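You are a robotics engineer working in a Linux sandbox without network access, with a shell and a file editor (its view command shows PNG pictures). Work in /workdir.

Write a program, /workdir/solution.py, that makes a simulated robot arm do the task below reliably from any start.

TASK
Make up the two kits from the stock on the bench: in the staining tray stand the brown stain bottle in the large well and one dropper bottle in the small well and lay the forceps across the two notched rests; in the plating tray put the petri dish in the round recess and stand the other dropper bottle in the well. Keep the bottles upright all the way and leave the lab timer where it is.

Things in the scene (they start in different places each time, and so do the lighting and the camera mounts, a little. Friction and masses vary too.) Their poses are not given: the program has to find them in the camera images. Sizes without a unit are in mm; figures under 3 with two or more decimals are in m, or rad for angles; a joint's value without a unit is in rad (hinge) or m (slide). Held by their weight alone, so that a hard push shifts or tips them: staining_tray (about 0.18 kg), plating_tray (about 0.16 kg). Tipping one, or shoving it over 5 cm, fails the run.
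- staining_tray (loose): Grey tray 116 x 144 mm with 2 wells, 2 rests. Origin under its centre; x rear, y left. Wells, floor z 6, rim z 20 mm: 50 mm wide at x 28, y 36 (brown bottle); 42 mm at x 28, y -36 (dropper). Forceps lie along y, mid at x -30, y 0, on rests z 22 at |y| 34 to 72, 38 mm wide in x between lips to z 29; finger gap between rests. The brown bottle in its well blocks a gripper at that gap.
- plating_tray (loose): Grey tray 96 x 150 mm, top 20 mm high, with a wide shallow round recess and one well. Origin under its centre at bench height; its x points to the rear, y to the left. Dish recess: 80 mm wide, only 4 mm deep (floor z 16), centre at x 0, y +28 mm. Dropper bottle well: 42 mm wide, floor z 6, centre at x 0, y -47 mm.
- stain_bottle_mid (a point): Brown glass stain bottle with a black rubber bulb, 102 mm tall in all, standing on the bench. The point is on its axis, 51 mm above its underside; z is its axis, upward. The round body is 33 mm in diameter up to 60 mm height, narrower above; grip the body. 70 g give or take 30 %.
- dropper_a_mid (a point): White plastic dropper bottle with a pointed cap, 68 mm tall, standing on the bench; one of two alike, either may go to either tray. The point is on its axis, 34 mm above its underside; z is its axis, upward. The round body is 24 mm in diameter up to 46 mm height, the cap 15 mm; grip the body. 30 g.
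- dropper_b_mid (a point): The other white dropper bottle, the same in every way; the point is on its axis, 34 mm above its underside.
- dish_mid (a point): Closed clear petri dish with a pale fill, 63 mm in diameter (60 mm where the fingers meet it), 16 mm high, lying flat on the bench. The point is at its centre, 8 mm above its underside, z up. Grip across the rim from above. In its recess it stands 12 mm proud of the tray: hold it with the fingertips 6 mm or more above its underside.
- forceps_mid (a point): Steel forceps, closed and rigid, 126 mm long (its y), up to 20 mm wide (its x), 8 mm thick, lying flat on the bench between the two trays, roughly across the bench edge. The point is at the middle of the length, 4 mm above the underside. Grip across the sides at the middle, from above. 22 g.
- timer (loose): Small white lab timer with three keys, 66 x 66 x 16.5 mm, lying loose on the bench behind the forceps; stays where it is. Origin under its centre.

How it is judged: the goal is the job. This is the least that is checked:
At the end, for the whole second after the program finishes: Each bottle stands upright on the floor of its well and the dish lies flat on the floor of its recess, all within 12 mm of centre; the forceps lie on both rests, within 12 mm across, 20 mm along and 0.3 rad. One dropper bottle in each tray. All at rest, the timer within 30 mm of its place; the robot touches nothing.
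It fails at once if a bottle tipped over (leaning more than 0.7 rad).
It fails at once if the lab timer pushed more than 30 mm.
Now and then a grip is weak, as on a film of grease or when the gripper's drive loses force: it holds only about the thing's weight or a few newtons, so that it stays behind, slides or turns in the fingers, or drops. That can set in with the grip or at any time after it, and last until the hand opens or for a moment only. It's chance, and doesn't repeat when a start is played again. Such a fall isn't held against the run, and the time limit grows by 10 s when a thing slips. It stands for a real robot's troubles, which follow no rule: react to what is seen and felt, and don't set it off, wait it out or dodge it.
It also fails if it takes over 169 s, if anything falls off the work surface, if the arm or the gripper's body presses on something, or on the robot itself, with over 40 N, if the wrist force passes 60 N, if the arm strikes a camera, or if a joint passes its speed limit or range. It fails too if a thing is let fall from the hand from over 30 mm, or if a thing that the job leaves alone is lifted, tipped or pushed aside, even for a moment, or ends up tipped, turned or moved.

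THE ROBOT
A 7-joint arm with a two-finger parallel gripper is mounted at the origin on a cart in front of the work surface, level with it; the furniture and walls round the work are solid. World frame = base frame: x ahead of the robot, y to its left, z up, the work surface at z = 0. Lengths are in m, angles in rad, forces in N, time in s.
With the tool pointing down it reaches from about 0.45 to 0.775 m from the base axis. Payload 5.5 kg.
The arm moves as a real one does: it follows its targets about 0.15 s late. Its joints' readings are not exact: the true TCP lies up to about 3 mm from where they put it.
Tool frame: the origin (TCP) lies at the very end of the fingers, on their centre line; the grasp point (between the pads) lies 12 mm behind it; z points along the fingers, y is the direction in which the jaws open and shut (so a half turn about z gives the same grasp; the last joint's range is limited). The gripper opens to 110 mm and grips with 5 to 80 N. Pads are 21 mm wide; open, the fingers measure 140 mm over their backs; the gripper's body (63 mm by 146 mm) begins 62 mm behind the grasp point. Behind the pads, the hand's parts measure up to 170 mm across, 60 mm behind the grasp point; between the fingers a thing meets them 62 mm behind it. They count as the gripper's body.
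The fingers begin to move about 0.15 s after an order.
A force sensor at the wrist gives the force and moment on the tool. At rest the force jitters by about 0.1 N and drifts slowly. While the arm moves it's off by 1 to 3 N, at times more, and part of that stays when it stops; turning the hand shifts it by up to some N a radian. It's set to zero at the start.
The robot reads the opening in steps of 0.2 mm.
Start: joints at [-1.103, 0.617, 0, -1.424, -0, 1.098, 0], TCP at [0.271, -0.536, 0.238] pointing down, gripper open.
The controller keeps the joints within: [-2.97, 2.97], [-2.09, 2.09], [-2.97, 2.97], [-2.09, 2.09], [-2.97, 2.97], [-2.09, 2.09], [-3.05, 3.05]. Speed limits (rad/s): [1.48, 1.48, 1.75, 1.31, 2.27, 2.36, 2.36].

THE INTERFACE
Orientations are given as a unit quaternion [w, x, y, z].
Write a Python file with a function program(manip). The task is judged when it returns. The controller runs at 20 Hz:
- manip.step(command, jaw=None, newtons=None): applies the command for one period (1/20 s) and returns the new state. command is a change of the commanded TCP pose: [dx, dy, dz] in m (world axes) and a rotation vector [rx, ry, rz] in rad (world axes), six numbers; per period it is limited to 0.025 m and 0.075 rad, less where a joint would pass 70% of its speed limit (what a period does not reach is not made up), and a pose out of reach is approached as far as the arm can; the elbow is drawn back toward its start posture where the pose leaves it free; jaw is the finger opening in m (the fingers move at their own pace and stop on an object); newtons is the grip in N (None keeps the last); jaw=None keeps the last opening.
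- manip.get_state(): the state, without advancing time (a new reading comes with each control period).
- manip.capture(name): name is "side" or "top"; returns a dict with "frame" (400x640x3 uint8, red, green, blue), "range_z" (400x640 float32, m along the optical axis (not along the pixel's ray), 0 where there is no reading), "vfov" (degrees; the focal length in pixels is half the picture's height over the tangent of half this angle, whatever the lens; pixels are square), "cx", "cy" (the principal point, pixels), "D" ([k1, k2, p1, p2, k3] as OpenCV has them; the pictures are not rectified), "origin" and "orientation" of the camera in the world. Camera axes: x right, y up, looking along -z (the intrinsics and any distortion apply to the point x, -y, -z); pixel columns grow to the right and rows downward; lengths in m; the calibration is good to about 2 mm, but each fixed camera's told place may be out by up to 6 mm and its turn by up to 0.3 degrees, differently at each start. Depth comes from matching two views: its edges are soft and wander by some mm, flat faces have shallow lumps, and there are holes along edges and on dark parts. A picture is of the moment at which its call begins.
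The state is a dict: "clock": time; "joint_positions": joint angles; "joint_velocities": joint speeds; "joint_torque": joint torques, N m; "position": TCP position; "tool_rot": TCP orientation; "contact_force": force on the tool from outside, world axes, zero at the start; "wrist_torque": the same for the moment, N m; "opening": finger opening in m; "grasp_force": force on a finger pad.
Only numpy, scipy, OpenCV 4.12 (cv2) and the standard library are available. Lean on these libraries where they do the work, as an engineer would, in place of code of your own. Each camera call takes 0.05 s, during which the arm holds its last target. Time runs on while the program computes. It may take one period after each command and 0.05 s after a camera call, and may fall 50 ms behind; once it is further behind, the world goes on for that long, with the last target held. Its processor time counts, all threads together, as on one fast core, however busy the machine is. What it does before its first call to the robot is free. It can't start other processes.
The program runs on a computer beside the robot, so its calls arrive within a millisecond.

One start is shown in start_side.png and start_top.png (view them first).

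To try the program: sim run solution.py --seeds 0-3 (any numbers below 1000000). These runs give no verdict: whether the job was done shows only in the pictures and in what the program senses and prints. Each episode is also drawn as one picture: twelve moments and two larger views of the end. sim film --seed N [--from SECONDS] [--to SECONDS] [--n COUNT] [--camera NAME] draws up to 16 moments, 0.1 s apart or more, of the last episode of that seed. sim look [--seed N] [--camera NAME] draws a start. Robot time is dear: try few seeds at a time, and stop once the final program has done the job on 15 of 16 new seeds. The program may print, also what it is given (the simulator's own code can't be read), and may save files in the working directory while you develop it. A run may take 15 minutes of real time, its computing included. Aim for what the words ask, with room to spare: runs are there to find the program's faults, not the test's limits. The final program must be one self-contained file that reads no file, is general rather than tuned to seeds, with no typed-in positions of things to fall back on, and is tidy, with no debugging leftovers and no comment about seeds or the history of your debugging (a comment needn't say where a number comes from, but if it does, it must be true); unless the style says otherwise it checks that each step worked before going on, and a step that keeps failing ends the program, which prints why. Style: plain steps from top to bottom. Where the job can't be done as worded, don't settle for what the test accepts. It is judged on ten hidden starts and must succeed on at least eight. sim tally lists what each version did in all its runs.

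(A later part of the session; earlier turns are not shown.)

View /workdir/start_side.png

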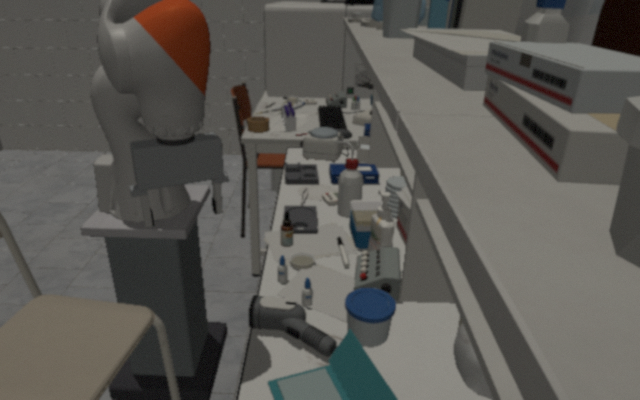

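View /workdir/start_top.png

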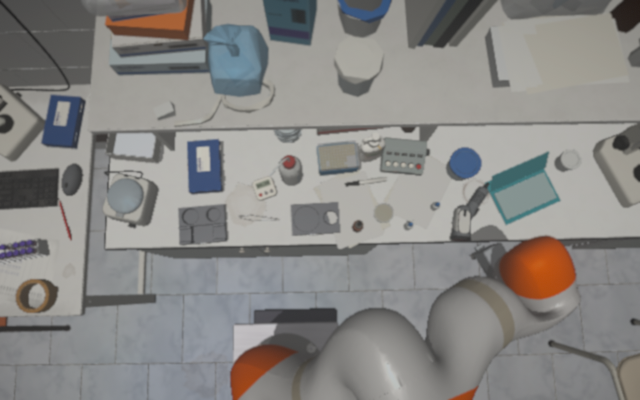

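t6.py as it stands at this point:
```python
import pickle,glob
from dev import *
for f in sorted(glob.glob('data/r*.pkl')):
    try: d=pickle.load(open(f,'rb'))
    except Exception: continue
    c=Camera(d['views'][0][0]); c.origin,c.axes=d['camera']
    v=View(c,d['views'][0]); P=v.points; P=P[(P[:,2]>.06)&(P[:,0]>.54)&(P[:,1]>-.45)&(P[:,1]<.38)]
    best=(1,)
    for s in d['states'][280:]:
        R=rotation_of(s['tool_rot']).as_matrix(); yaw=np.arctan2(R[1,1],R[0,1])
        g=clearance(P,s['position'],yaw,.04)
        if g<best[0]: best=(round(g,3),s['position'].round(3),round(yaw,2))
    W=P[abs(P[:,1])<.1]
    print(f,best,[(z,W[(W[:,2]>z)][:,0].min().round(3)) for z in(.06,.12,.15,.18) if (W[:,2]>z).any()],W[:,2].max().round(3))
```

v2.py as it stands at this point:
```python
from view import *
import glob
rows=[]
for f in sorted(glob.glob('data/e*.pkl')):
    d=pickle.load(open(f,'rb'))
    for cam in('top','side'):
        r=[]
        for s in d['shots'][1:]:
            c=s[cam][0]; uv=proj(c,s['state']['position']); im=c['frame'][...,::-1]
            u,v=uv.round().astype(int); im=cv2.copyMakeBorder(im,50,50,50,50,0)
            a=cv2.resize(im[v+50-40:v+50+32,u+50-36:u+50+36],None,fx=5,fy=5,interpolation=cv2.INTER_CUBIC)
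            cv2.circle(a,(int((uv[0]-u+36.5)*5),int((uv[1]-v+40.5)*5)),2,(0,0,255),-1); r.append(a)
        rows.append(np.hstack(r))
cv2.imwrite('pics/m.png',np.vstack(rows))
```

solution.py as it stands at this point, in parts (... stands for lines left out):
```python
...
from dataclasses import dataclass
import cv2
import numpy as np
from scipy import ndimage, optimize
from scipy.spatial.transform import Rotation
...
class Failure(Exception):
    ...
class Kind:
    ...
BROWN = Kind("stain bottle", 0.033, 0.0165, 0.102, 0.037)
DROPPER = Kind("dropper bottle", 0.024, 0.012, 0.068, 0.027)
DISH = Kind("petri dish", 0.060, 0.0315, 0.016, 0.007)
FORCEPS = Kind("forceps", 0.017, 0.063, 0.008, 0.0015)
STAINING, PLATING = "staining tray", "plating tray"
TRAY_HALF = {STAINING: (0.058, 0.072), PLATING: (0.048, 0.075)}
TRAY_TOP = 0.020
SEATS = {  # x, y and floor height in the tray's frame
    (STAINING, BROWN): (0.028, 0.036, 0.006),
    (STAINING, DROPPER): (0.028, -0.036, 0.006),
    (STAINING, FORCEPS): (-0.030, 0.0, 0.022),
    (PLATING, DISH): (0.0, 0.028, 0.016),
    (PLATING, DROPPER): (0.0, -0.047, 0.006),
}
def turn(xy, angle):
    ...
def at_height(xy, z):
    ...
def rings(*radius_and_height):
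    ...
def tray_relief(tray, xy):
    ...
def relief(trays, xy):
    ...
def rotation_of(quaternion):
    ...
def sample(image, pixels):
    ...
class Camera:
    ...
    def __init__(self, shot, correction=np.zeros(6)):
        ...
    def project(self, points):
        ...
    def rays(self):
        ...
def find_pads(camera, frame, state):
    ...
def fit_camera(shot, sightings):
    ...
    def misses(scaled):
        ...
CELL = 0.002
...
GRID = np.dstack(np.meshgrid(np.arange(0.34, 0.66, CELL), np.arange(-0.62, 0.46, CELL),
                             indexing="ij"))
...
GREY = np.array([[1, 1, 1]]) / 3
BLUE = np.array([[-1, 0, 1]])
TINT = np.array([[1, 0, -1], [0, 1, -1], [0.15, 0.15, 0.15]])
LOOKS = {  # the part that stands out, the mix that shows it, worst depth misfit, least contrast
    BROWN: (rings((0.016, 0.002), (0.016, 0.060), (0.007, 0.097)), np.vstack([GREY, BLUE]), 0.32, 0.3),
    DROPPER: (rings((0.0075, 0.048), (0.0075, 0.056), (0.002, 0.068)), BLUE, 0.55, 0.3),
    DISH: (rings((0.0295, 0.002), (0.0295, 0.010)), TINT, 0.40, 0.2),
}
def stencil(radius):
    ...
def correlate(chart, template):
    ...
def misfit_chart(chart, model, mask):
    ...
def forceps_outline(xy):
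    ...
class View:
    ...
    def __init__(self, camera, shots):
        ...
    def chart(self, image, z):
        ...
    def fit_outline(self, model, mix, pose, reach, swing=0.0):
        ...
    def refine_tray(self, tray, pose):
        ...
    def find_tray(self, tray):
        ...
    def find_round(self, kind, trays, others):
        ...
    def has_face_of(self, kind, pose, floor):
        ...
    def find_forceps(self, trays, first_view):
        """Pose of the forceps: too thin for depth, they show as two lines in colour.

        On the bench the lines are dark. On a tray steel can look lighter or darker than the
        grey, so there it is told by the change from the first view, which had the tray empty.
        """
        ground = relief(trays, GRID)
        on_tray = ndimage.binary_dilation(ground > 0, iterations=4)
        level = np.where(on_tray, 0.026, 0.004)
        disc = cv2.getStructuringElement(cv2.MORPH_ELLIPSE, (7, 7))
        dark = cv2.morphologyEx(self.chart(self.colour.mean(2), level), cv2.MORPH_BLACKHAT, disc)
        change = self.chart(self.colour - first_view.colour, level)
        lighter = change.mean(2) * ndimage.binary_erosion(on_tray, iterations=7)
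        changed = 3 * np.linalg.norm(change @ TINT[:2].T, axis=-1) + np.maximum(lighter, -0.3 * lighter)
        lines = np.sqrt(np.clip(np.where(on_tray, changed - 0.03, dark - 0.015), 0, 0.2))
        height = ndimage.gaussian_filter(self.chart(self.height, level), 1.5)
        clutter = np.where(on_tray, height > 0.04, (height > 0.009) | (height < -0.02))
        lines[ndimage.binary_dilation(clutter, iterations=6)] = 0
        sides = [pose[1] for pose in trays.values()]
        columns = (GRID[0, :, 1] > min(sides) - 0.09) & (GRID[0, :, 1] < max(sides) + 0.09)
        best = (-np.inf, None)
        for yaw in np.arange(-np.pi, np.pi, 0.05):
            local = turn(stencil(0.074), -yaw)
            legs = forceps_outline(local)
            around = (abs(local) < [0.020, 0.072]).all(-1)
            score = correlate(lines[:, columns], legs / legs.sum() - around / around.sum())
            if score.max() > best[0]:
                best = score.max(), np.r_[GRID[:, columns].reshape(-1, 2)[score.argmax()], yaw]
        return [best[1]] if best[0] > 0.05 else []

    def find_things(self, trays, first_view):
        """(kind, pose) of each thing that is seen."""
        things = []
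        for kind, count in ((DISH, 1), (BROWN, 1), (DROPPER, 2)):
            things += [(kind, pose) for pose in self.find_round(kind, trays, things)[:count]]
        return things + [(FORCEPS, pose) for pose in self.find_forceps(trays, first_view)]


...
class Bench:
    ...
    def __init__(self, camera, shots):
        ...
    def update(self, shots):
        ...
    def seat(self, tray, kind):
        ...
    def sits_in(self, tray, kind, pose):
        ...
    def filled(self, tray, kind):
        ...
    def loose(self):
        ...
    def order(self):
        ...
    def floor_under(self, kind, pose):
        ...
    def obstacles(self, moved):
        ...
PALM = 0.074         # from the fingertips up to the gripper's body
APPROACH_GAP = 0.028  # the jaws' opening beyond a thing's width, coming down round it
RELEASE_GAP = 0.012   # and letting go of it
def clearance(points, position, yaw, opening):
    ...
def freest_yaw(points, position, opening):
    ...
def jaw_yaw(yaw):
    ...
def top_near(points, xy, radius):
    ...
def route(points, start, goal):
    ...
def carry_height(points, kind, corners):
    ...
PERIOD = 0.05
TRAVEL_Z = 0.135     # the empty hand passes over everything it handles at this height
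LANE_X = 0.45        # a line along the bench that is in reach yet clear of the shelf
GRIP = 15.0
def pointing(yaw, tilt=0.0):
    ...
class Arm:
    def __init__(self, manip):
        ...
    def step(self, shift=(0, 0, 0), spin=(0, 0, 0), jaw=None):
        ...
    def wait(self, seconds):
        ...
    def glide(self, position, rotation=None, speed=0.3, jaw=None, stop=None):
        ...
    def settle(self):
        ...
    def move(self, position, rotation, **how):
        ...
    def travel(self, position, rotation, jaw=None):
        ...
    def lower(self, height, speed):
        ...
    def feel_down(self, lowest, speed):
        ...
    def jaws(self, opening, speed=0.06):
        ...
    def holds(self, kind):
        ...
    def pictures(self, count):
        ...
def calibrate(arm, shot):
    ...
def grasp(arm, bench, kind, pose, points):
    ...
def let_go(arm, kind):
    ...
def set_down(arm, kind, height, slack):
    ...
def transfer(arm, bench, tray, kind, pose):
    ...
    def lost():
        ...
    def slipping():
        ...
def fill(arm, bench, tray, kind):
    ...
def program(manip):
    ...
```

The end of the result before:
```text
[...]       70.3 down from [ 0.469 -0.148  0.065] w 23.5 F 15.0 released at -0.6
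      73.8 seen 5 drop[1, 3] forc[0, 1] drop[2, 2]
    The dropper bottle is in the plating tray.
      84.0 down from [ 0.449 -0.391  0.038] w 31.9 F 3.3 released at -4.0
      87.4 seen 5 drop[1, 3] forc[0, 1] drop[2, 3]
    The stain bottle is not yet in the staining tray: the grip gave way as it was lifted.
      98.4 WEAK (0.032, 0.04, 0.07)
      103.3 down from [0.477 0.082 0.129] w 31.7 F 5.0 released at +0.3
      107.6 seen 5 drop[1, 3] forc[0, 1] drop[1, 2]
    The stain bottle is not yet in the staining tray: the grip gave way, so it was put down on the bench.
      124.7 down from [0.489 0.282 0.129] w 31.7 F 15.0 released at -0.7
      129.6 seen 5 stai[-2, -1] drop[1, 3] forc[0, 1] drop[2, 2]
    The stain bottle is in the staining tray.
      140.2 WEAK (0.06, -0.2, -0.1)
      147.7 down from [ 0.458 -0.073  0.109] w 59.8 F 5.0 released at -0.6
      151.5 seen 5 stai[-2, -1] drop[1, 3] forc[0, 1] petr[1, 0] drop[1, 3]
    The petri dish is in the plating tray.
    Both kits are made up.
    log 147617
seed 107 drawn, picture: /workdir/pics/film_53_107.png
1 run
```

```bash
cd /workdir; sed -n 1,310p solution.py; awk 'length>104' solution.py
```

```text
"""Make up the staining kit and the plating kit from the stock on the bench."""
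from dataclasses import dataclass

import cv2
import numpy as np
from scipy import ndimage, optimize
from scipy.spatial.transform import Rotation

cv2.setNumThreads(1)


class Failure(Exception):
    """A step that cannot be done; the text says why."""


# ---------------------------------------------------------------- the things

@dataclass(frozen=True)
class Kind:
    name: str
    width: float     # between the jaws
    radius: float    # of the footprint
    height: float
    tip: float       # height of the fingertips above the underside while it is held


BROWN = Kind("stain bottle", 0.033, 0.0165, 0.102, 0.037)
DROPPER = Kind("dropper bottle", 0.024, 0.012, 0.068, 0.027)
DISH = Kind("petri dish", 0.060, 0.0315, 0.016, 0.007)
FORCEPS = Kind("forceps", 0.017, 0.063, 0.008, 0.0015)

STAINING, PLATING = "staining tray", "plating tray"
TRAY_HALF = {STAINING: (0.058, 0.072), PLATING: (0.048, 0.075)}
TRAY_TOP = 0.020
SEATS = {  # x, y and floor height in the tray's frame
    (STAINING, BROWN): (0.028, 0.036, 0.006),
    (STAINING, DROPPER): (0.028, -0.036, 0.006),
    (STAINING, FORCEPS): (-0.030, 0.0, 0.022),
    (PLATING, DISH): (0.0, 0.028, 0.016),
    (PLATING, DROPPER): (0.0, -0.047, 0.006),
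}


def turn(xy, angle):
    """Rotate points (..., 2) about the vertical."""
    c, s = np.cos(angle), np.sin(angle)
    return np.stack([c * xy[..., 0] - s * xy[..., 1], s * xy[..., 0] + c * xy[..., 1]], -1)


def at_height(xy, z):
    return np.concatenate([xy, np.broadcast_to(z, xy.shape[:-1])[..., None]], -1)


def rings(*radius_and_height):
    """Points on level circles about the z axis."""
    circle = turn(np.array([1.0, 0.0]), np.linspace(0, 2 * np.pi, 32, endpoint=False))
    return np.vstack([at_height(r * circle, z) for r, z in radius_and_height])


def tray_relief(tray, xy):
    """Height of a tray's surface at points in its own frame; 0 beside it."""
    x, y = xy[..., 0], xy[..., 1]
    z = np.full(x.shape, TRAY_TOP)
    if tray == STAINING:
        z[x < -0.004] = 0.006
        rests = (abs(y) > 0.034) & (abs(x + 0.030) < 0.026)
        z[rests] = np.where(abs(x + 0.030) < 0.019, 0.022, 0.029)[rests]
    for (owner, kind), (sx, sy, floor) in SEATS.items():
        if owner == tray and kind != FORCEPS:
            z[np.hypot(x - sx, y - sy) < kind.radius + 0.0087] = floor
    return z * (abs(xy) < TRAY_HALF[tray]).all(-1)


def relief(trays, xy):
    """Height of the bench with the empty trays on it."""
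    return sum(tray_relief(tray, turn(xy - pose[:2], -pose[2])) for tray, pose in trays.items())


# ---------------------------------------------------------------- the camera

def rotation_of(quaternion):
    return Rotation.from_quat(quaternion, scalar_first=True)


def sample(image, pixels):
    """The image at fractional pixels (rows, columns, 2)."""
    return cv2.remap(image, pixels.astype(np.float32), None, cv2.INTER_CUBIC,
                     borderMode=cv2.BORDER_REPLICATE)


class Camera:
    """The top camera, with a correction (turn, shift) to the pose it is told to have."""

    def __init__(self, shot, correction=np.zeros(6)):
        self.rows, self.columns = shot["range_z"].shape
        self.focal = self.rows / 2 / np.tan(np.radians(shot["vfov"]) / 2)
        self.centre = np.array([shot["cx"], shot["cy"]])
        self.lens = np.asarray(shot["D"], float)
        self.origin = shot["origin"] + correction[3:]
        pose = Rotation.from_rotvec(correction[:3]) * rotation_of(shot["orientation"])
        self.axes = pose.as_matrix() * [1, -1, -1]

    def project(self, points):
        local = (points - self.origin) @ self.axes
        x, y = local[..., 0] / local[..., 2], local[..., 1] / local[..., 2]
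        k1, k2, p1, p2, k3 = self.lens
        r2 = x * x + y * y
        gain = 1 + r2 * (k1 + r2 * (k2 + r2 * k3)) + 2 * (p1 * y + p2 * x)
        return np.stack([x * gain + p2 * r2, y * gain + p1 * r2], -1) * self.focal + self.centre

    def rays(self):
        """Each pixel's ray in world axes, per metre of depth."""
        pixels = np.dstack(np.meshgrid(np.arange(self.columns), np.arange(self.rows)))
        flat = ((pixels - self.centre) / self.focal).reshape(-1, 1, 2)
        ideal = cv2.undistortPoints(flat, np.eye(3), self.lens).reshape(pixels.shape)
        return at_height(ideal, 1.0) @ self.axes.T


def find_pads(camera, frame, state):
    """The shut pads show as a dark bar between the light fingers.

    Returns where the end of the bar should be, and the pixel at which it is seen.
    """
    side, across, along = rotation_of(state["tool_rot"]).as_matrix().T
    end = state["position"] + side * np.sign(side[2]) * 0.0105
    pitch = 0.0005
    back, off = np.meshgrid(np.arange(-60, 110) * pitch, np.arange(-56, 57) * pitch)
    plane = end - back[..., None] * along + off[..., None] * across
    patch = sample(np.log(frame.mean(2, dtype=np.float32) + 5), camera.project(plane))
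    dark = (np.minimum(np.roll(patch, 15, 0), np.roll(patch, -15, 0)) - patch)[15:-15]
    bar = ndimage.uniform_filter1d(dark, 50, axis=1)[:, 45:125]
    row, column = np.unravel_index(bar.argmax(), bar.shape)
    # Follow the bar toward the fingertips until it has half faded.
    line = dark[row, :column + 46]
    faded = np.flatnonzero(line < bar.max() / 2)
    if bar.max() < 0.1 or not faded.size:
        return None
    row = ndimage.uniform_filter1d(dark[:, faded[-1] + 6:faded[-1] + 50].mean(1), 5).argmax()
    seen = plane[row + 15, faded[-1]] + along * 0.002     # it fades short of the very end
    return end, camera.project(seen)


def fit_camera(shot, sightings):
    """The camera whose pose agrees best with the sightings of the pads."""
    points, pixels = map(np.array, zip(*sightings))
    spread = np.r_[[0.003] * 3, [0.004] * 3]

    def misses(scaled):
        return Camera(shot, scaled * spread).project(points) - pixels

    fit = optimize.least_squares(lambda p: np.r_[(misses(p) / [0.5, 0.25]).ravel(), p], np.zeros(6),
                                 loss="soft_l1")
    return Camera(shot, fit.x * spread), np.linalg.norm(misses(fit.x), axis=1)


# ---------------------------------------------------------------- finding things

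CELL = 0.002
# The strip of bench that the hand can work on, as a grid of x, y.
GRID = np.dstack(np.meshgrid(np.arange(0.34, 0.66, CELL), np.arange(-0.62, 0.46, CELL),
                             indexing="ij"))

# Mixes of log red, green and blue in which edges are looked for.
GREY = np.array([[1, 1, 1]]) / 3
BLUE = np.array([[-1, 0, 1]])
TINT = np.array([[1, 0, -1], [0, 1, -1], [0.15, 0.15, 0.15]])
LOOKS = {  # the part that stands out, the mix that shows it, worst depth misfit, least contrast
    BROWN: (rings((0.016, 0.002), (0.016, 0.060), (0.007, 0.097)), np.vstack([GREY, BLUE]), 0.32, 0.3),
    DROPPER: (rings((0.0075, 0.048), (0.0075, 0.056), (0.002, 0.068)), BLUE, 0.55, 0.3),
    DISH: (rings((0.0295, 0.002), (0.0295, 0.010)), TINT, 0.40, 0.2),
}


def stencil(radius):
    """A square grid of x, y about zero."""
    steps = np.arange(-round(radius / CELL), round(radius / CELL) + 1) * CELL
    return np.dstack(np.meshgrid(steps, steps, indexing="ij"))


def correlate(chart, template):
    return cv2.filter2D(chart.astype(np.float32), -1, template.astype(np.float32),
                        borderType=cv2.BORDER_CONSTANT)


def misfit_chart(chart, model, mask):
    """Squared difference from the model about each cell: 0 for a perfect fit, 1 for bare bench."""
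    return (correlate(chart ** 2, mask) - 2 * correlate(chart, model * mask)) / (model ** 2).sum() + 1


def forceps_outline(xy):
    """The two legs as bright lines, at points in the forceps' own frame."""
    half_gap = np.interp(xy[..., 1], [-0.063, -0.04, 0.018, 0.063], [0.001, 0.003, 0.0078, 0.002])
    return np.exp(-0.5 * ((abs(xy[..., 0]) - half_gap) / 0.0025) ** 2) * (abs(xy[..., 1]) < 0.063)


class View:
    """A few averaged pictures from the top camera. Depth finds a thing, colour pins it down."""

    def __init__(self, camera, shots):
        self.camera = camera
        self.colour = np.log(np.mean([s["frame"] for s in shots], 0, dtype=np.float32) + 5)
        depths = np.array([s["range_z"] for s in shots])
        count = (depths > 0).sum(0)
        depth = (depths.sum(0) / np.maximum(count, 1)).astype(np.float32)
        nearest = ndimage.distance_transform_edt(count == 0, return_distances=False,
                                                 return_indices=True)
        cloud = camera.origin + camera.rays() * depth[tuple(nearest)][..., None]
        inside = ((cloud[..., :2] > GRID[0, 0]) & (cloud[..., :2] < GRID[-1, -1])).all(-1)
        bench = cloud[inside & (abs(cloud[..., 2]) < 0.025)][::7]
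        level = np.median(bench[:, 2])
        plane = optimize.least_squares(lambda p: bench[:, :2] @ p[:2] + p[2] - bench[:, 2],
                                       [0, 0, level], loss="cauchy", f_scale=0.002).x
        cloud[..., 2] -= cloud[..., :2] @ plane[:2] + plane[2]
        self.height = cloud[..., 2].astype(np.float32)
        self.points = cloud[inside & (count > 0) & (self.height > 0.012) & (self.height < 0.3)]

    def chart(self, image, z):
        """The image laid out on GRID as if everything were at height z."""
        return sample(image, self.camera.project(at_height(GRID, z)))

    def fit_outline(self, model, mix, pose, reach, swing=0.0):
        """The pose near the given one at which the model's outline lies on colour edges."""
        world = at_height(turn(model[:, :2], pose[2]) + pose[:2], model[:, 2])
        pixels = self.camera.project(world)
        hull = cv2.convexHull(pixels.astype(np.float32), returnPoints=False).ravel()
        hull = np.r_[hull, hull[0]]
        edges = np.diff(pixels[hull], axis=0)
        run = np.r_[0, np.cumsum(np.linalg.norm(edges, axis=1))]
        stops = np.linspace(0, run[-1], 90, endpoint=False)
        rim = np.stack([np.interp(stops, run, axis) for axis in model[hull].T], -1)
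        normals = turn(edges[np.searchsorted(run, stops, "right") - 1], np.pi / 2)
        normals *= 0.7 / np.linalg.norm(normals, axis=1, keepdims=True)
        for scale in (1.0, 0.2):
            steps = np.linspace(-scale, scale, 13)
            angles = steps[::2] * swing if swing else [0.0]
            poses = pose + np.stack(np.meshgrid(steps * reach, steps * reach, angles), -1).reshape(-1, 3)
            placed = turn(rim[:, :2], poses[:, 2:]) + poses[:, None, :2]
            pixels = self.camera.project(at_height(placed, rim[:, 2]))
            step = sample(self.colour, pixels + normals) - sample(self.colour, pixels - normals)
            score = np.sqrt(np.linalg.norm(step @ mix.T, axis=-1)).mean(1)
            pose = poses[score.argmax()]
        return pose, score.max()

    def refine_tray(self, tray, pose):
        corners = np.array([[1, 1], [1, -1], [-1, -1], [-1, 1]]) * TRAY_HALF[tray]
        box = np.vstack([at_height(corners, 0.0), at_height(corners, TRAY_TOP)])
        return self.fit_outline(box, GREY, pose, 0.007, 0.09)[0]

    def find_tray(self, tray):
        """Pose (x, y, yaw) of an empty tray."""
        chart = np.clip(self.chart(self.height, 0.015), 0, 0.05)
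        best = (np.inf, None)
        for yaw in np.arange(-0.4, 0.41, 0.05):
            local = turn(stencil(0.11), -yaw)
            model = ndimage.gaussian_filter(tray_relief(tray, local), 1.5)
            near = (abs(local) < np.add(TRAY_HALF[tray], 0.012)).all(-1)
            misfit = misfit_chart(chart, model, near)
            if misfit.min() < best[0]:
                best = misfit.min(), np.r_[GRID.reshape(-1, 2)[misfit.argmin()], yaw]
        if best[0] > 0.25:
            raise Failure(f"the {tray} is not to be seen")
        return self.refine_tray(tray, best[1])

    def find_round(self, kind, trays, others):
        """Poses (x, y, 0) of the upright bottles or dishes of a kind, best match first."""
        distance = np.linalg.norm(stencil(kind.radius + 0.022), axis=-1)
        if kind == DISH:
            level, model = 0.014, ndimage.gaussian_filter(0.015 * (distance < kind.radius), 1.5)
        else:
            level = 0.62 * kind.height
            model = 0.80 * kind.height * np.exp(-0.5 * (distance / (0.85 * kind.radius)) ** 2)
        # Take away the trays, seen along the same lines of sight.
        origin = self.camera.origin
        behind = origin[:2] + (GRID - origin[:2]) * (origin[2] - TRAY_TOP) / (origin[2] - level)
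        ground = relief(trays, behind)
        for other, pose in others:
            ground += DISH.height * (other == DISH) * (np.linalg.norm(behind - pose[:2], axis=-1) < DISH.radius)
        chart = np.maximum(self.chart(self.height, level), 0) - ndimage.gaussian_filter(ground, 1.5)
        misfit = misfit_chart(chart, model, distance < kind.radius + (0.010 if kind == DISH else 0.020))
        outline, mix, worst_misfit, least_contrast = LOOKS[kind]
        misfit[~ndimage.binary_erosion(np.ones_like(misfit), iterations=20)] = 1    # half off the chart
        cells = np.argwhere((misfit == ndimage.minimum_filter(misfit, 21)) & (misfit < worst_misfit))
        found = []
        for cell in sorted(map(tuple, cells), key=lambda c: misfit[c]):
            xy = GRID[cell]
            if any(np.linalg.norm(xy - pose[:2]) < other.radius for other, pose in others):
                continue
            floor = relief(trays, xy[None])[0]
            pose, contrast = self.fit_outline(outline + [0, 0, floor], mix, np.r_[xy, 0], 0.008)
            if contrast > least_contrast and self.has_face_of(kind, pose, floor):
                found.append(pose)
        return found

    def has_face_of(self, kind, pose, floor):
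        """Tell a thing from others of its size: the dish is plain, a dropper's cap is blue."""
        top = at_height(pose[:2] + stencil(0.018), floor + 0.82 * kind.height)
        face = sample(self.colour, self.camera.project(top))
        busy = np.median(np.hypot(*np.gradient(face.mean(2)))) > 0.02
        blue = face[..., 2] - face[..., 0]
        capped = blue[7:12, 7:12].mean() - np.median(blue) > 0.12
        return {DISH: not busy, BROWN: busy and not capped, DROPPER: capped}[kind]

    def find_forceps(self, trays, first_view):
        """Pose of the forceps: too thin for depth, they show as two lines in colour.

        On the bench the lines are dark. On a tray steel can look lighter or darker than the
        grey, so there it is told by the change from the first view, which had the tray empty.
        """
        ground = relief(trays, GRID)
        on_tray = ndimage.binary_dilation(ground > 0, iterations=4)
            poses = pose + np.stack(np.meshgrid(steps * reach, steps * reach, angles), -1).reshape(-1, 3)
            ground += DISH.height * (other == DISH) * (np.linalg.norm(behind - pose[:2], axis=-1) < DISH.radius)
```

```bash
cd /workdir; python3 - <<'E'
s=open('p1.py').read()
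s=s.replace('''            poses = pose + np.stack(np.meshgrid(steps * reach, steps * reach, angles), -1).reshape(-1, 3)
''','''            offsets = np.stack(np.meshgrid(steps * reach, steps * reach, angles), -1)
            poses = pose + offsets.reshape(-1, 3)
''').replace('''            ground += DISH.height * (other == DISH) * (np.linalg.norm(behind - pose[:2], axis=-1) < DISH.radius)
''','''            if other == DISH:
                ground[np.linalg.norm(behind - pose[:2], axis=-1) < DISH.radius] += DISH.height
''').replace("# Take away the trays, seen","# Take away the trays and the dish, seen").replace("best[0] > 0.25","best[0] > 0.35").replace("row, column = np.unravel_index(bar.argmax(), bar.shape)","row, column = np.unravel_index(bar.argmax(), bar.shape)")
s=s.replace('''        """The pose near the given one at which the model's outline lies on colour edges."""''','''        """The nearby pose at which the model's outline lies on colour edges, and their contrast."""''')
s=s.replace('''    """The camera whose pose agrees best with the sightings of the pads."""''','''    """The camera that agrees best with the sightings of the pads, and their misses in pixels."""''')
open('p1.py','w').write(s)
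t=s.replace("                found.append(pose)\n","                found.append(pose); D.append((kind.name,floor>0,misfit[cell],contrast,len(found)))\n")+open('p2.py').read()+'''
D=[]
import pickle,glob
for f in sorted(glob.glob('data/r*.pkl')):
    try: d=pickle.load(open(f,'rb'))
    except Exception: continue
    c=Camera(d['views'][0][0]); c.origin,c.axes=d['camera']
    b=Bench(c,d['views'][0])
    for v in d['views'][1:]:
        b.update([dict(s,range_z=s['range_z'].astype('f4')) for s in v])
        if len(b.things)!=5: print(f,len(b.things))
for k in sorted({(a[0],a[1],a[4]) for a in D}):
    A=np.array([a[2:4] for a in D if (a[0],a[1],a[4])==k]); print(k,len(A),'misfit',A[:,0].max().round(2),'contrast',A[:,1].min().round(2))
'''
open('t7.py','w').write(t)
E
python3 t7.py; cat p1.py p2.py > solution.py
```

```text
('dropper bottle', np.False_, 1) 67 misfit 0.14 contrast 0.39
('dropper bottle', np.False_, 2) 41 misfit 0.23 contrast 0.39
('dropper bottle', np.True_, 1) 20 misfit 0.2 contrast 0.46
('dropper bottle', np.True_, 2) 46 misfit 0.41 contrast 0.43
('petri dish', np.False_, 1) 50 misfit 0.18 contrast 0.23
('petri dish', np.True_, 1) 37 misfit 0.24 contrast 0.26
('stain bottle', np.False_, 1) 54 misfit 0.21 contrast 0.52
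('stain bottle', np.True_, 1) 33 misfit 0.18 contrast 0.41
```

```bash
cd /workdir; sim run solution.py --seeds 200-207 | grep -v "^    The .* is in the\|printed:"
```

```text
seed 200: ran (145.3 s, 4.35 s of it while the program computed)
  peaks (forces smoothed over 0.04 s; joint_speed as a share of its limit): {'wrist_N': 27.34, 'joint_speed': 0.52}
    The petri dish is not yet in the plating tray: the grip gave way as it was lifted.
    The dropper bottle is not yet in the plating tray: the grip gave way as it was lifted.
    Both kits are made up.
seed 201: ran (120.95 s, 3.35 s of it while the program computed)
  peaks (forces smoothed over 0.04 s; joint_speed as a share of its limit): {'wrist_N': 12.82, 'joint_speed': 0.52}
    Both kits are made up.
seed 202: ran (137.92 s, 3.77 s of it while the program computed)
  peaks (forces smoothed over 0.04 s; joint_speed as a share of its limit): {'wrist_N': 13.95, 'joint_speed': 0.52}
    The stain bottle is not yet in the staining tray: it is not seen in its place.
    Both kits are made up.
seed 203: ran (118.38 s, 3.18 s of it while the program computed)
  peaks (forces smoothed over 0.04 s; joint_speed as a share of its limit): {'wrist_N': 11.45, 'joint_speed': 0.52}
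    Both kits are made up.
seed 204: ran (116.22 s, 3.42 s of it while the program computed)
  peaks (forces smoothed over 0.04 s; joint_speed as a share of its limit): {'wrist_N': 17.55, 'joint_speed': 0.52}
    Both kits are made up.
seed 205: ran (143.54 s, 4.39 s of it while the program computed)
  peaks (forces smoothed over 0.04 s; joint_speed as a share of its limit): {'wrist_N': 11.99, 'joint_speed': 0.52}
    The stain bottle is not yet in the staining tray: the grip gave way as it was lifted.
    The petri dish is not yet in the plating tray: the grip gave way as it was lifted.
    Both kits are made up.
seed 206: ran (115.54 s, 3.44 s of it while the program computed)
  peaks (forces smoothed over 0.04 s; joint_speed as a share of its limit): {'wrist_N': 15.63, 'joint_speed': 0.52}
    Both kits are made up.
seed 207: ran (121.27 s, 3.42 s of it while the program computed)
  peaks (forces smoothed over 0.04 s; joint_speed as a share of its limit): {'wrist_N': 13.05, 'joint_speed': 0.53}
    Both kits are made up.
seed 200 drawn, picture: /workdir/pics/film_61_200.png
seed 201 drawn, picture: /workdir/pics/film_61_201.png
seed 202 drawn, picture: /workdir/pics/film_61_202.png
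seed 203 drawn, picture: /workdir/pics/film_61_203.png
seed 204 drawn, picture: /workdir/pics/film_61_204.png
seed 205 drawn, picture: /workdir/pics/film_61_205.png
seed 206 drawn, picture: /workdir/pics/film_61_206.png
seed 207 drawn, picture: /workdir/pics/film_61_207.png
8 run
```

View /workdir/pics/film_61_202.png

```bash
cd /workdir; sim tally | tail -2
```

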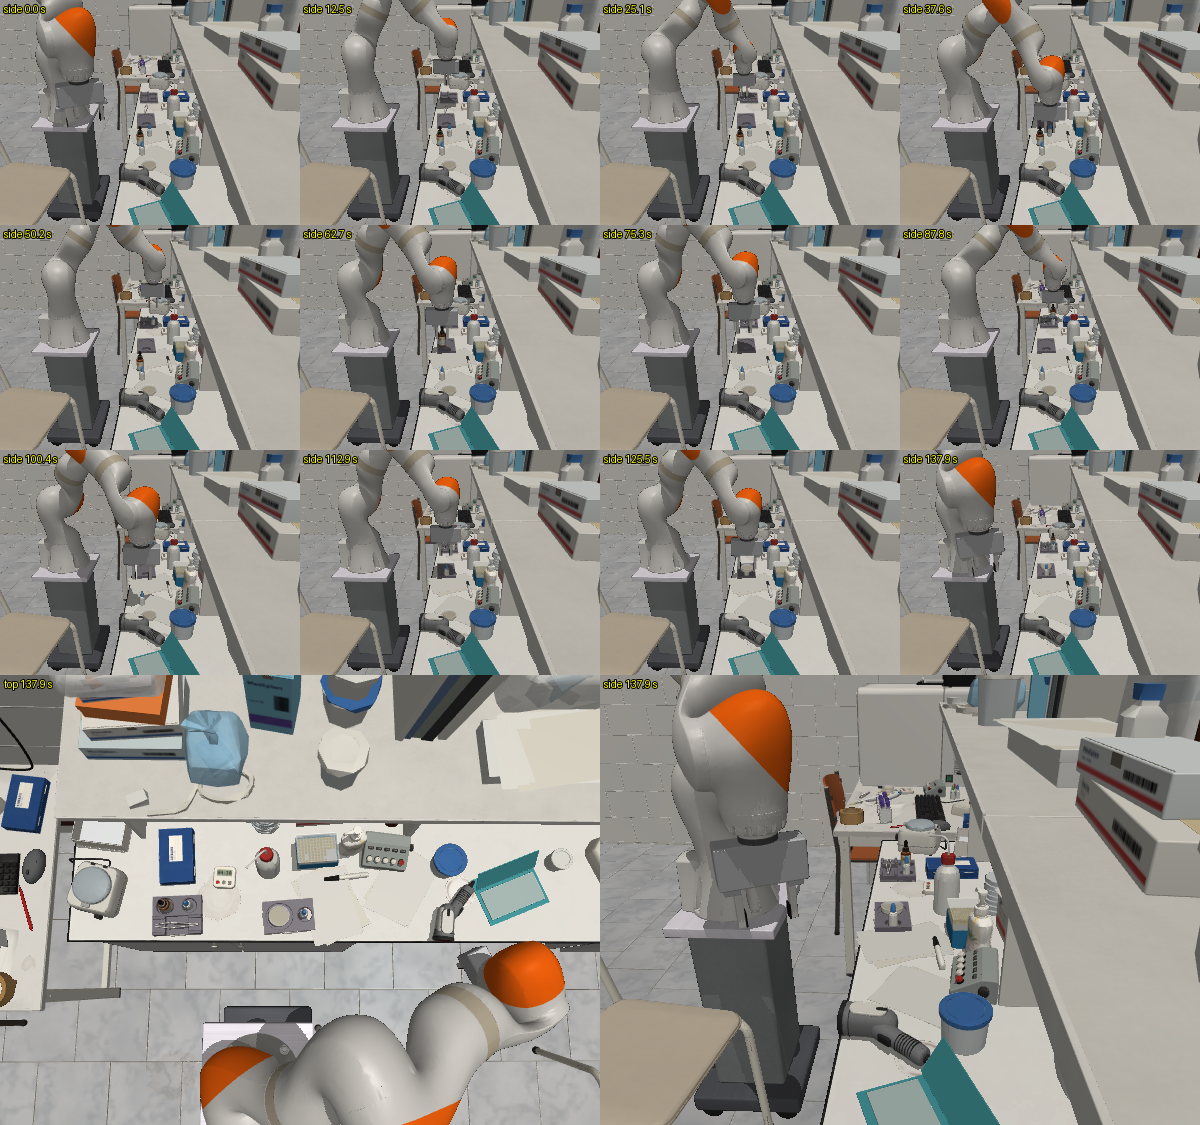

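```text
version 9, dev.py: 1 runs, on seeds 107; peak wrist force 14 N, highest fall 0 mm, largest shift of a thing to be left alone 0 mm
version 10, solution.py as it stands: 8 runs, on seeds 200-207; peak wrist force 27 N, highest fall 0 mm, largest shift of a thing to be left alone 0 mm
```

```bash
cd /workdir; sim film --seed 202 --from 68 --to 78 --n 4 --camera top; cat solution.py hook.py > dev.py; sim run dev.py --seeds 202 | tee o.txt; python3 - <<'E'
import re,pickle
from dev import *
n=re.search(r'log (\d+)',open('o.txt').read())[1]
d=pickle.load(open(f'data/r{n}.pkl','rb'))
c=Camera(d['views'][0][0]); c.origin,c.axes=d['camera']
b=Bench(c,d['views'][0]); R=[]
for i,cs in enumerate(d['views'][:5]):
    b.update([dict(s,range_z=s['range_z'].astype('f4')) for s in cs]); p=[p for k,p in b.things if k==BROWN][0]; print(p,b.trays[STAINING])
    o=c.project(np.r_[p[:2],.04]).astype(int)-18; Z=10
    im=cv2.resize(cs[0]['frame'][o[1]:o[1]+36,o[0]:o[0]+36,::-1],None,fx=Z,fy=Z,interpolation=cv2.INTER_CUBIC)
    m=LOOKS[BROWN][0]+[*p[:2],b.floor_under(BROWN,p)]
    cv2.polylines(im,[cv2.convexHull(((c.project(m)-o+.5)*Z).astype('i4'))],True,(0,255,0)); R.append(im)
cv2.imwrite('pics/m.png',np.hstack(R))
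E
```

View /workdir/pics/m.png

```text
picture: /workdir/pics/part_1_202.png
seed 202: ran (138.15 s, 4.05 s of it while the program computed)
  peaks (forces smoothed over 0.04 s; joint_speed as a share of its limit): {'wrist_N': 14.26, 'joint_speed': 0.52}
  printed:
      26.7 down from [0.429 0.242 0.049] w 17.2 F 14.9 released at -0.8
      31.5 seen 5 forc[1, -1]
    The forceps is in the staining tray.
      48.9 down from [0.489 0.209 0.074] w 23.5 F 15.0 released at -0.6
      53.6 seen 5 drop[1, 4] forc[1, -1]
    The dropper bottle is in the staining tray.
      72.6 down from [0.485 0.281 0.129] w 31.7 F 15.0 released at -0.7
      77.4 seen 5 stai[4, 9] drop[1, 4] forc[1, -1]
    The stain bottle is not yet in the staining tray: it is not seen in its place.
      92.0 down from [0.485 0.281 0.084] w 31.7 F 15.0 released at +0.4
      96.9 seen 5 stai[-1, -8] drop[2, 4] forc[1, -1]
    The stain bottle is in the staining tray.
      111.8 down from [ 0.463 -0.131  0.065] w 23.5 F 15.0 released at -0.6
      115.3 seen 5 stai[-1, -8] drop[1, 4] forc[1, -1] drop[2, 1]
    The dropper bottle is in the plating tray.
      132.2 down from [ 0.457 -0.056  0.099] w 59.5 F 15.0 released at -0.6
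      136.1 seen 5 stai[-1, -8] drop[1, 4] forc[1, -1] petr[1, 0] drop[2, 1]
    The petri dish is in the plating tray.
    Both kits are made up.
    log 147906
seed 202 drawn, picture: /workdir/pics/film_62_202.png
1 run
Traceback (most recent call last):
  File "<stdin>", line 8, in <module>
  File "/workdir/dev.py", line 763, in upd
    say('seen', len(self.things), *o)
    ~~~^^^^^^^^^^^^^^^^^^^^^^^^^^^^^^
  File "/workdir/dev.py", line 756, in say
    def say(*a): print('  %.1f' % LOG['states'][-1]['clock'], *a)
                                  ~~~~~~~~~~~~~^^^^
IndexError: list index out of range
```

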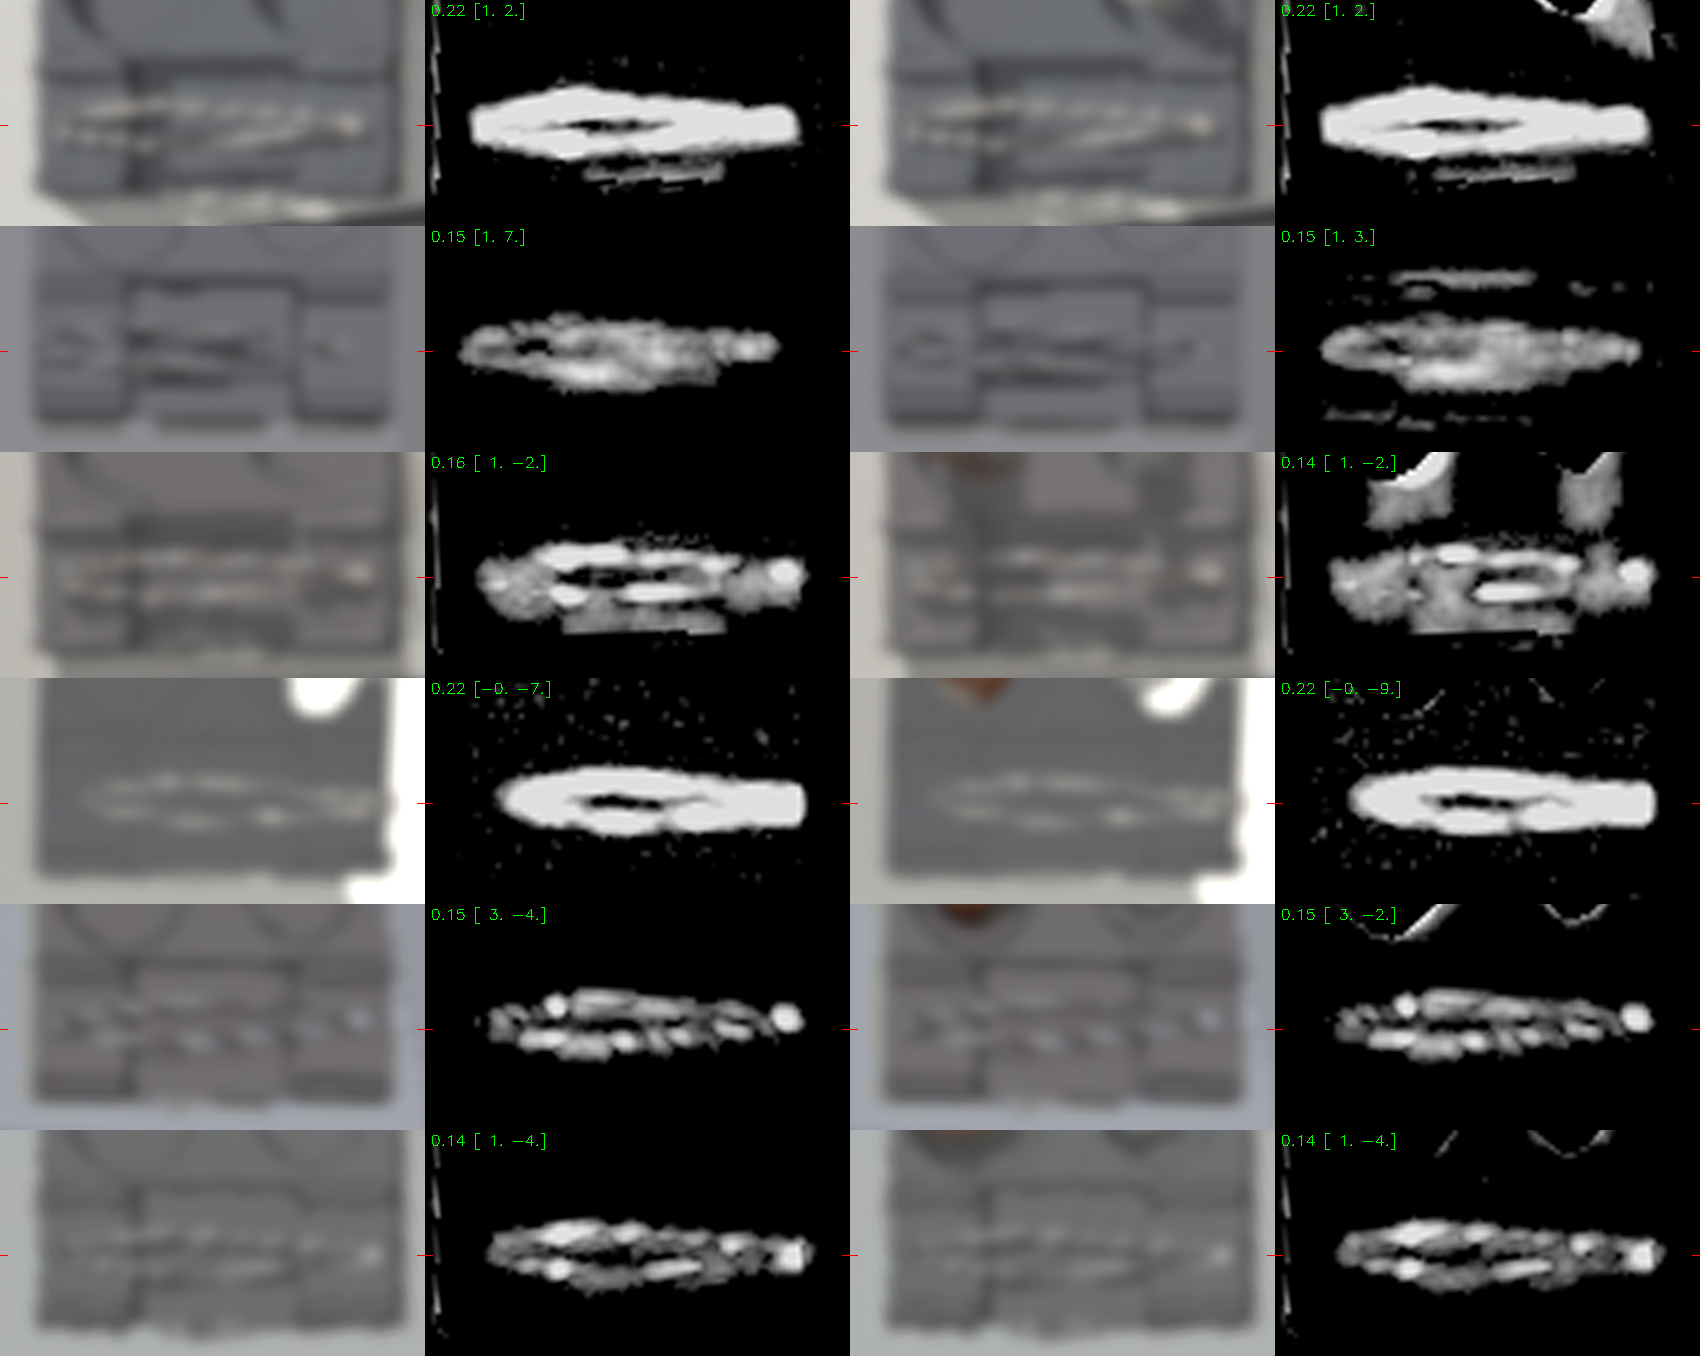

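```bash
cd /workdir; cat > t8.py <<'E'
import pickle,glob,copy
from solution import *
np.set_printoptions(precision=0,suppress=True)
R=[]
for f in sorted(glob.glob('data/r*.pkl')):
    try: d=pickle.load(open(f,'rb'))
    except Exception: continue
    c=Camera(d['views'][0][0]); c.origin,c.axes=d['camera']
    b=Bench(c,d['views'][0])
    for cs in (d['views'][3:5] if '147906' in f else d['views'][-1:]):
        b.update([dict(s,range_z=s['range_z'].astype('f4')) for s in cs]); p=[p for k,p in b.things if k==BROWN][0]; seat=b.seat(STAINING,BROWN)[0]
        if np.linalg.norm((p-seat)[:2])>.03: continue
        m=LOOKS[BROWN][0]+[0,0,.006]; v=copy.copy(b.view); ch=b.view.colour-b.first_view.colour; out=[p]
        st=np.r_[(p[:2]+seat[:2])/2,0]
        out.append(v.fit_outline(m,TINT,st,.01)[0])
        v.colour=ch; out.append(v.fit_outline(m,LOOKS[BROWN][1],st,.01)[0]); out.append(v.fit_outline(m,TINT,st,.01)[0])
        print(f,*[(q-seat)[:2]*1e3 for q in out])
        o=c.project(np.r_[seat[:2],.04]).astype(int)-15; Z=7; s=np.s_[o[1]:o[1]+30,o[0]:o[0]+30]; r=[]
        for a in (np.exp(b.view.colour[s]),128+100*ch[s]):
            im=cv2.resize(np.clip(a,0,255).astype('u1')[...,::-1],None,fx=Z,fy=Z,interpolation=cv2.INTER_CUBIC)
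            cv2.polylines(im,[cv2.convexHull(((c.project(m+[*seat[:2],0])-o+.5)*Z).astype('i4'))],True,(0,255,0)); r.append(im)
        R.append(np.vstack(r))
while len(R)%7: R.append(R[0]*0)
cv2.imwrite('pics/m.png',np.vstack([np.hstack(R[i:i+7]) for i in range(0,len(R),7)]))
E
python3 t8.py
```

View /workdir/pics/m.png

```text
data/r145418.pkl [-2. -1.] [-2. -1.] [-2. -1.] [-2. -1.]
data/r146073.pkl [3. 0.] [3. 1.] [ 2. -0.] [ 3. -0.]
data/r147617.pkl [-2. -1.] [4. 7.] [-2. -1.] [-2. -1.]
data/r147697.pkl [-2. -1.] [-1.  1.] [-7. -6.] [-1.  0.]
data/r147906.pkl [5. 9.] [4. 8.] [-1.  0.] [-1.  0.]
data/r147906.pkl [-1. -8.] [6. 4.] [-2. -9.] [-1. -9.]
data/r148102.pkl [-2. -3.] [-1. -2.] [-1. -2.] [-1. -2.]
data/r148108.pkl [3. 1.] [5. 1.] [-0. -0.] [3. 0.]
data/r148224.pkl [-1. -1.] [-1. -1.] [-1. -1.] [-0. -0.]
data/r148561.pkl [3. 0.] [1. 0.] [0. 0.] [1. 1.]
data/r148622.pkl [-1.  3.] [-1.  3.] [-11.  -8.] [-1.  3.]
data/r149273.pkl [2. 2.] [4. 2.] [-1.  1.] [2. 2.]
data/r149531.pkl [3. 1.] [4. 2.] [ 1. -0.] [2. 1.]
data/r149573.pkl [1. 1.] [1. 1.] [-0. -1.] [-0. -1.]
```

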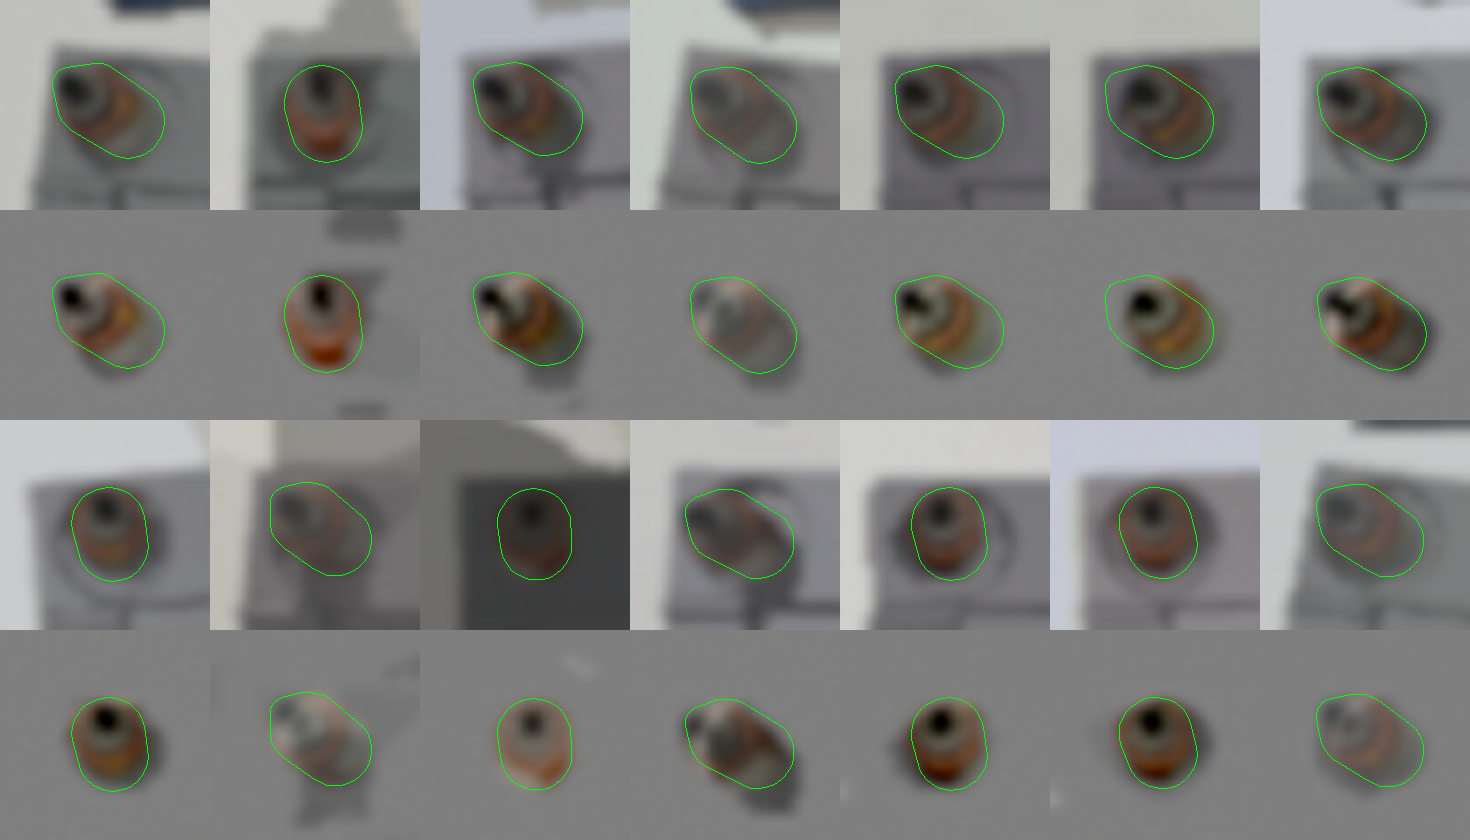

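```bash
cd /workdir; python3 - <<'E'
s=open('p1.py').read()
s=s.replace("def fit_outline(self, model, mix, pose","def fit_outline(self, image, model, mix, pose").replace("sample(self.colour, pixels + normals) - sample(self.colour, pixels - normals)","sample(image, pixels + normals) - sample(image, pixels - normals)")
s=s.replace("self.fit_outline(box,","self.fit_outline(self.colour, box,").replace("def find_round(self, kind, trays, others)","def find_round(self, kind, trays, others, change)")
s=s.replace("        outline, mix, worst_misfit, least_contrast = LOOKS[kind]\n","        outline, worst_misfit = LOOKS[kind][:2]\n")
s=s.replace('''            pose, contrast = self.fit_outline(outline + [0, 0, floor], mix, np.r_[xy, 0], 0.008)
''','''            image, mix, least_contrast = self.colour, *LOOKS[kind][2:]
            if kind == BROWN and floor > 0:
                # Against the grey its edges are weaker than the tray's own, which the change lacks.
                image, mix, least_contrast = change, TINT, 0.12
            pose, contrast = self.fit_outline(image, outline + [0, 0, floor], mix, np.r_[xy, 0], 0.008)
''')
s=s.replace("the mix that shows it, worst depth misfit, least contrast","worst misfit in depth, the mix that shows it, least contrast")
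s=s.replace("np.vstack([GREY, BLUE]), 0.32, 0.3)","0.32, np.vstack([GREY, BLUE]), 0.3)").replace("BLUE, 0.55, 0.3)","0.55, BLUE, 0.3)").replace("TINT, 0.40, 0.2)","0.40, TINT, 0.2)")
s=s.replace("def find_forceps(self, trays, first_view)","def find_forceps(self, trays, change)").replace("self.chart(self.colour - first_view.colour, level)","self.chart(change, level)")
s=s.replace('''        """(kind, pose) of each thing that is seen."""
''','''        """(kind, pose) of each thing that is seen. The first view has the trays empty."""
        change = self.colour - first_view.colour
''').replace("self.find_round(kind, trays, things)","self.find_round(kind, trays, things, change)").replace("self.find_forceps(trays, first_view)","self.find_forceps(trays, change)")
s=s.replace("told by the change from the first view, which had the tray empty.","told by the change in colour since the tray was empty.")
open('p1.py','w').write(s)
t=open('t7.py').read(); t=t[t.index("D=[]\nimport"):].replace("        if len(b.things)!=5: print(f,len(b.things))\n","        if len(b.things)!=5: print(f,len(b.things))\n    print(f[6:12],[((p-b.seat(t,k)[0])[:2]*1e3).round().astype(int).tolist() for t,k in SEATS for kk,p in b.things if kk==k and np.linalg.norm((p-b.seat(t,k)[0])[:2])<.03])\n")
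open('t7.py','w').write(s.replace("                found.append(pose)\n","                found.append(pose); D.append((kind.name,floor>0,misfit[cell],contrast,len(found)))\n")+open('p2.py').read()+t)
E
python3 t7.py; cat p1.py p2.py > solution.py; awk 'length>104' solution.py
```

```text
145418 [[-2, -1], [1, 3], [0, 0], [0, 0], [3, -1]]
145946 [[2, 2], [1, 2], [-1, 1], [4, 1]]
146073 [[2, 0], [2, -2], [1, 8], [3, -1], [2, 1]]
146722 [[1, 3]]
147617 [[-2, -1], [1, 3], [0, 1], [1, 1], [2, 2]]
147697 [[-1, 0], [2, 3], [1, 4], [0, 4], [3, 1]]
147906 [[-1, -9], [1, 4], [1, -1], [1, 0], [2, 1]]
148102 [[-2, -2], [1, 4], [0, 1], [1, 1], [3, 2]]
148108 [[3, 0], [4, 0], [3, -2], [0, 1], [2, 3]]
148224 [[0, 0], [1, 2], [1, -2], [2, -4], [1, 0]]
148561 [[1, 1], [0, 3], [0, -8], [-3, -2], [2, 2]]
148622 [[-1, 3], [1, 4], [-1, 1], [-1, 0], [2, 1]]
149273 [[2, 2], [3, 1], [2, 5], [0, -2], [1, 3]]
149531 [[2, 1], [4, 2], [3, -2], [1, -1], [2, 4]]
149573 [[0, -1], [1, 3], [0, -4], [0, 0], [3, 2]]
('dropper bottle', np.False_, 1) 71 misfit 0.14 contrast 0.39
('dropper bottle', np.False_, 2) 44 misfit 0.23 contrast 0.39
('dropper bottle', np.True_, 1) 23 misfit 0.2 contrast 0.46
('dropper bottle', np.True_, 2) 50 misfit 0.41 contrast 0.43
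('petri dish', np.False_, 1) 56 misfit 0.18 contrast 0.23
('petri dish', np.True_, 1) 38 misfit 0.24 contrast 0.26
('stain bottle', np.False_, 1) 57 misfit 0.21 contrast 0.52
('stain bottle', np.True_, 1) 37 misfit 0.18 contrast 0.32
```

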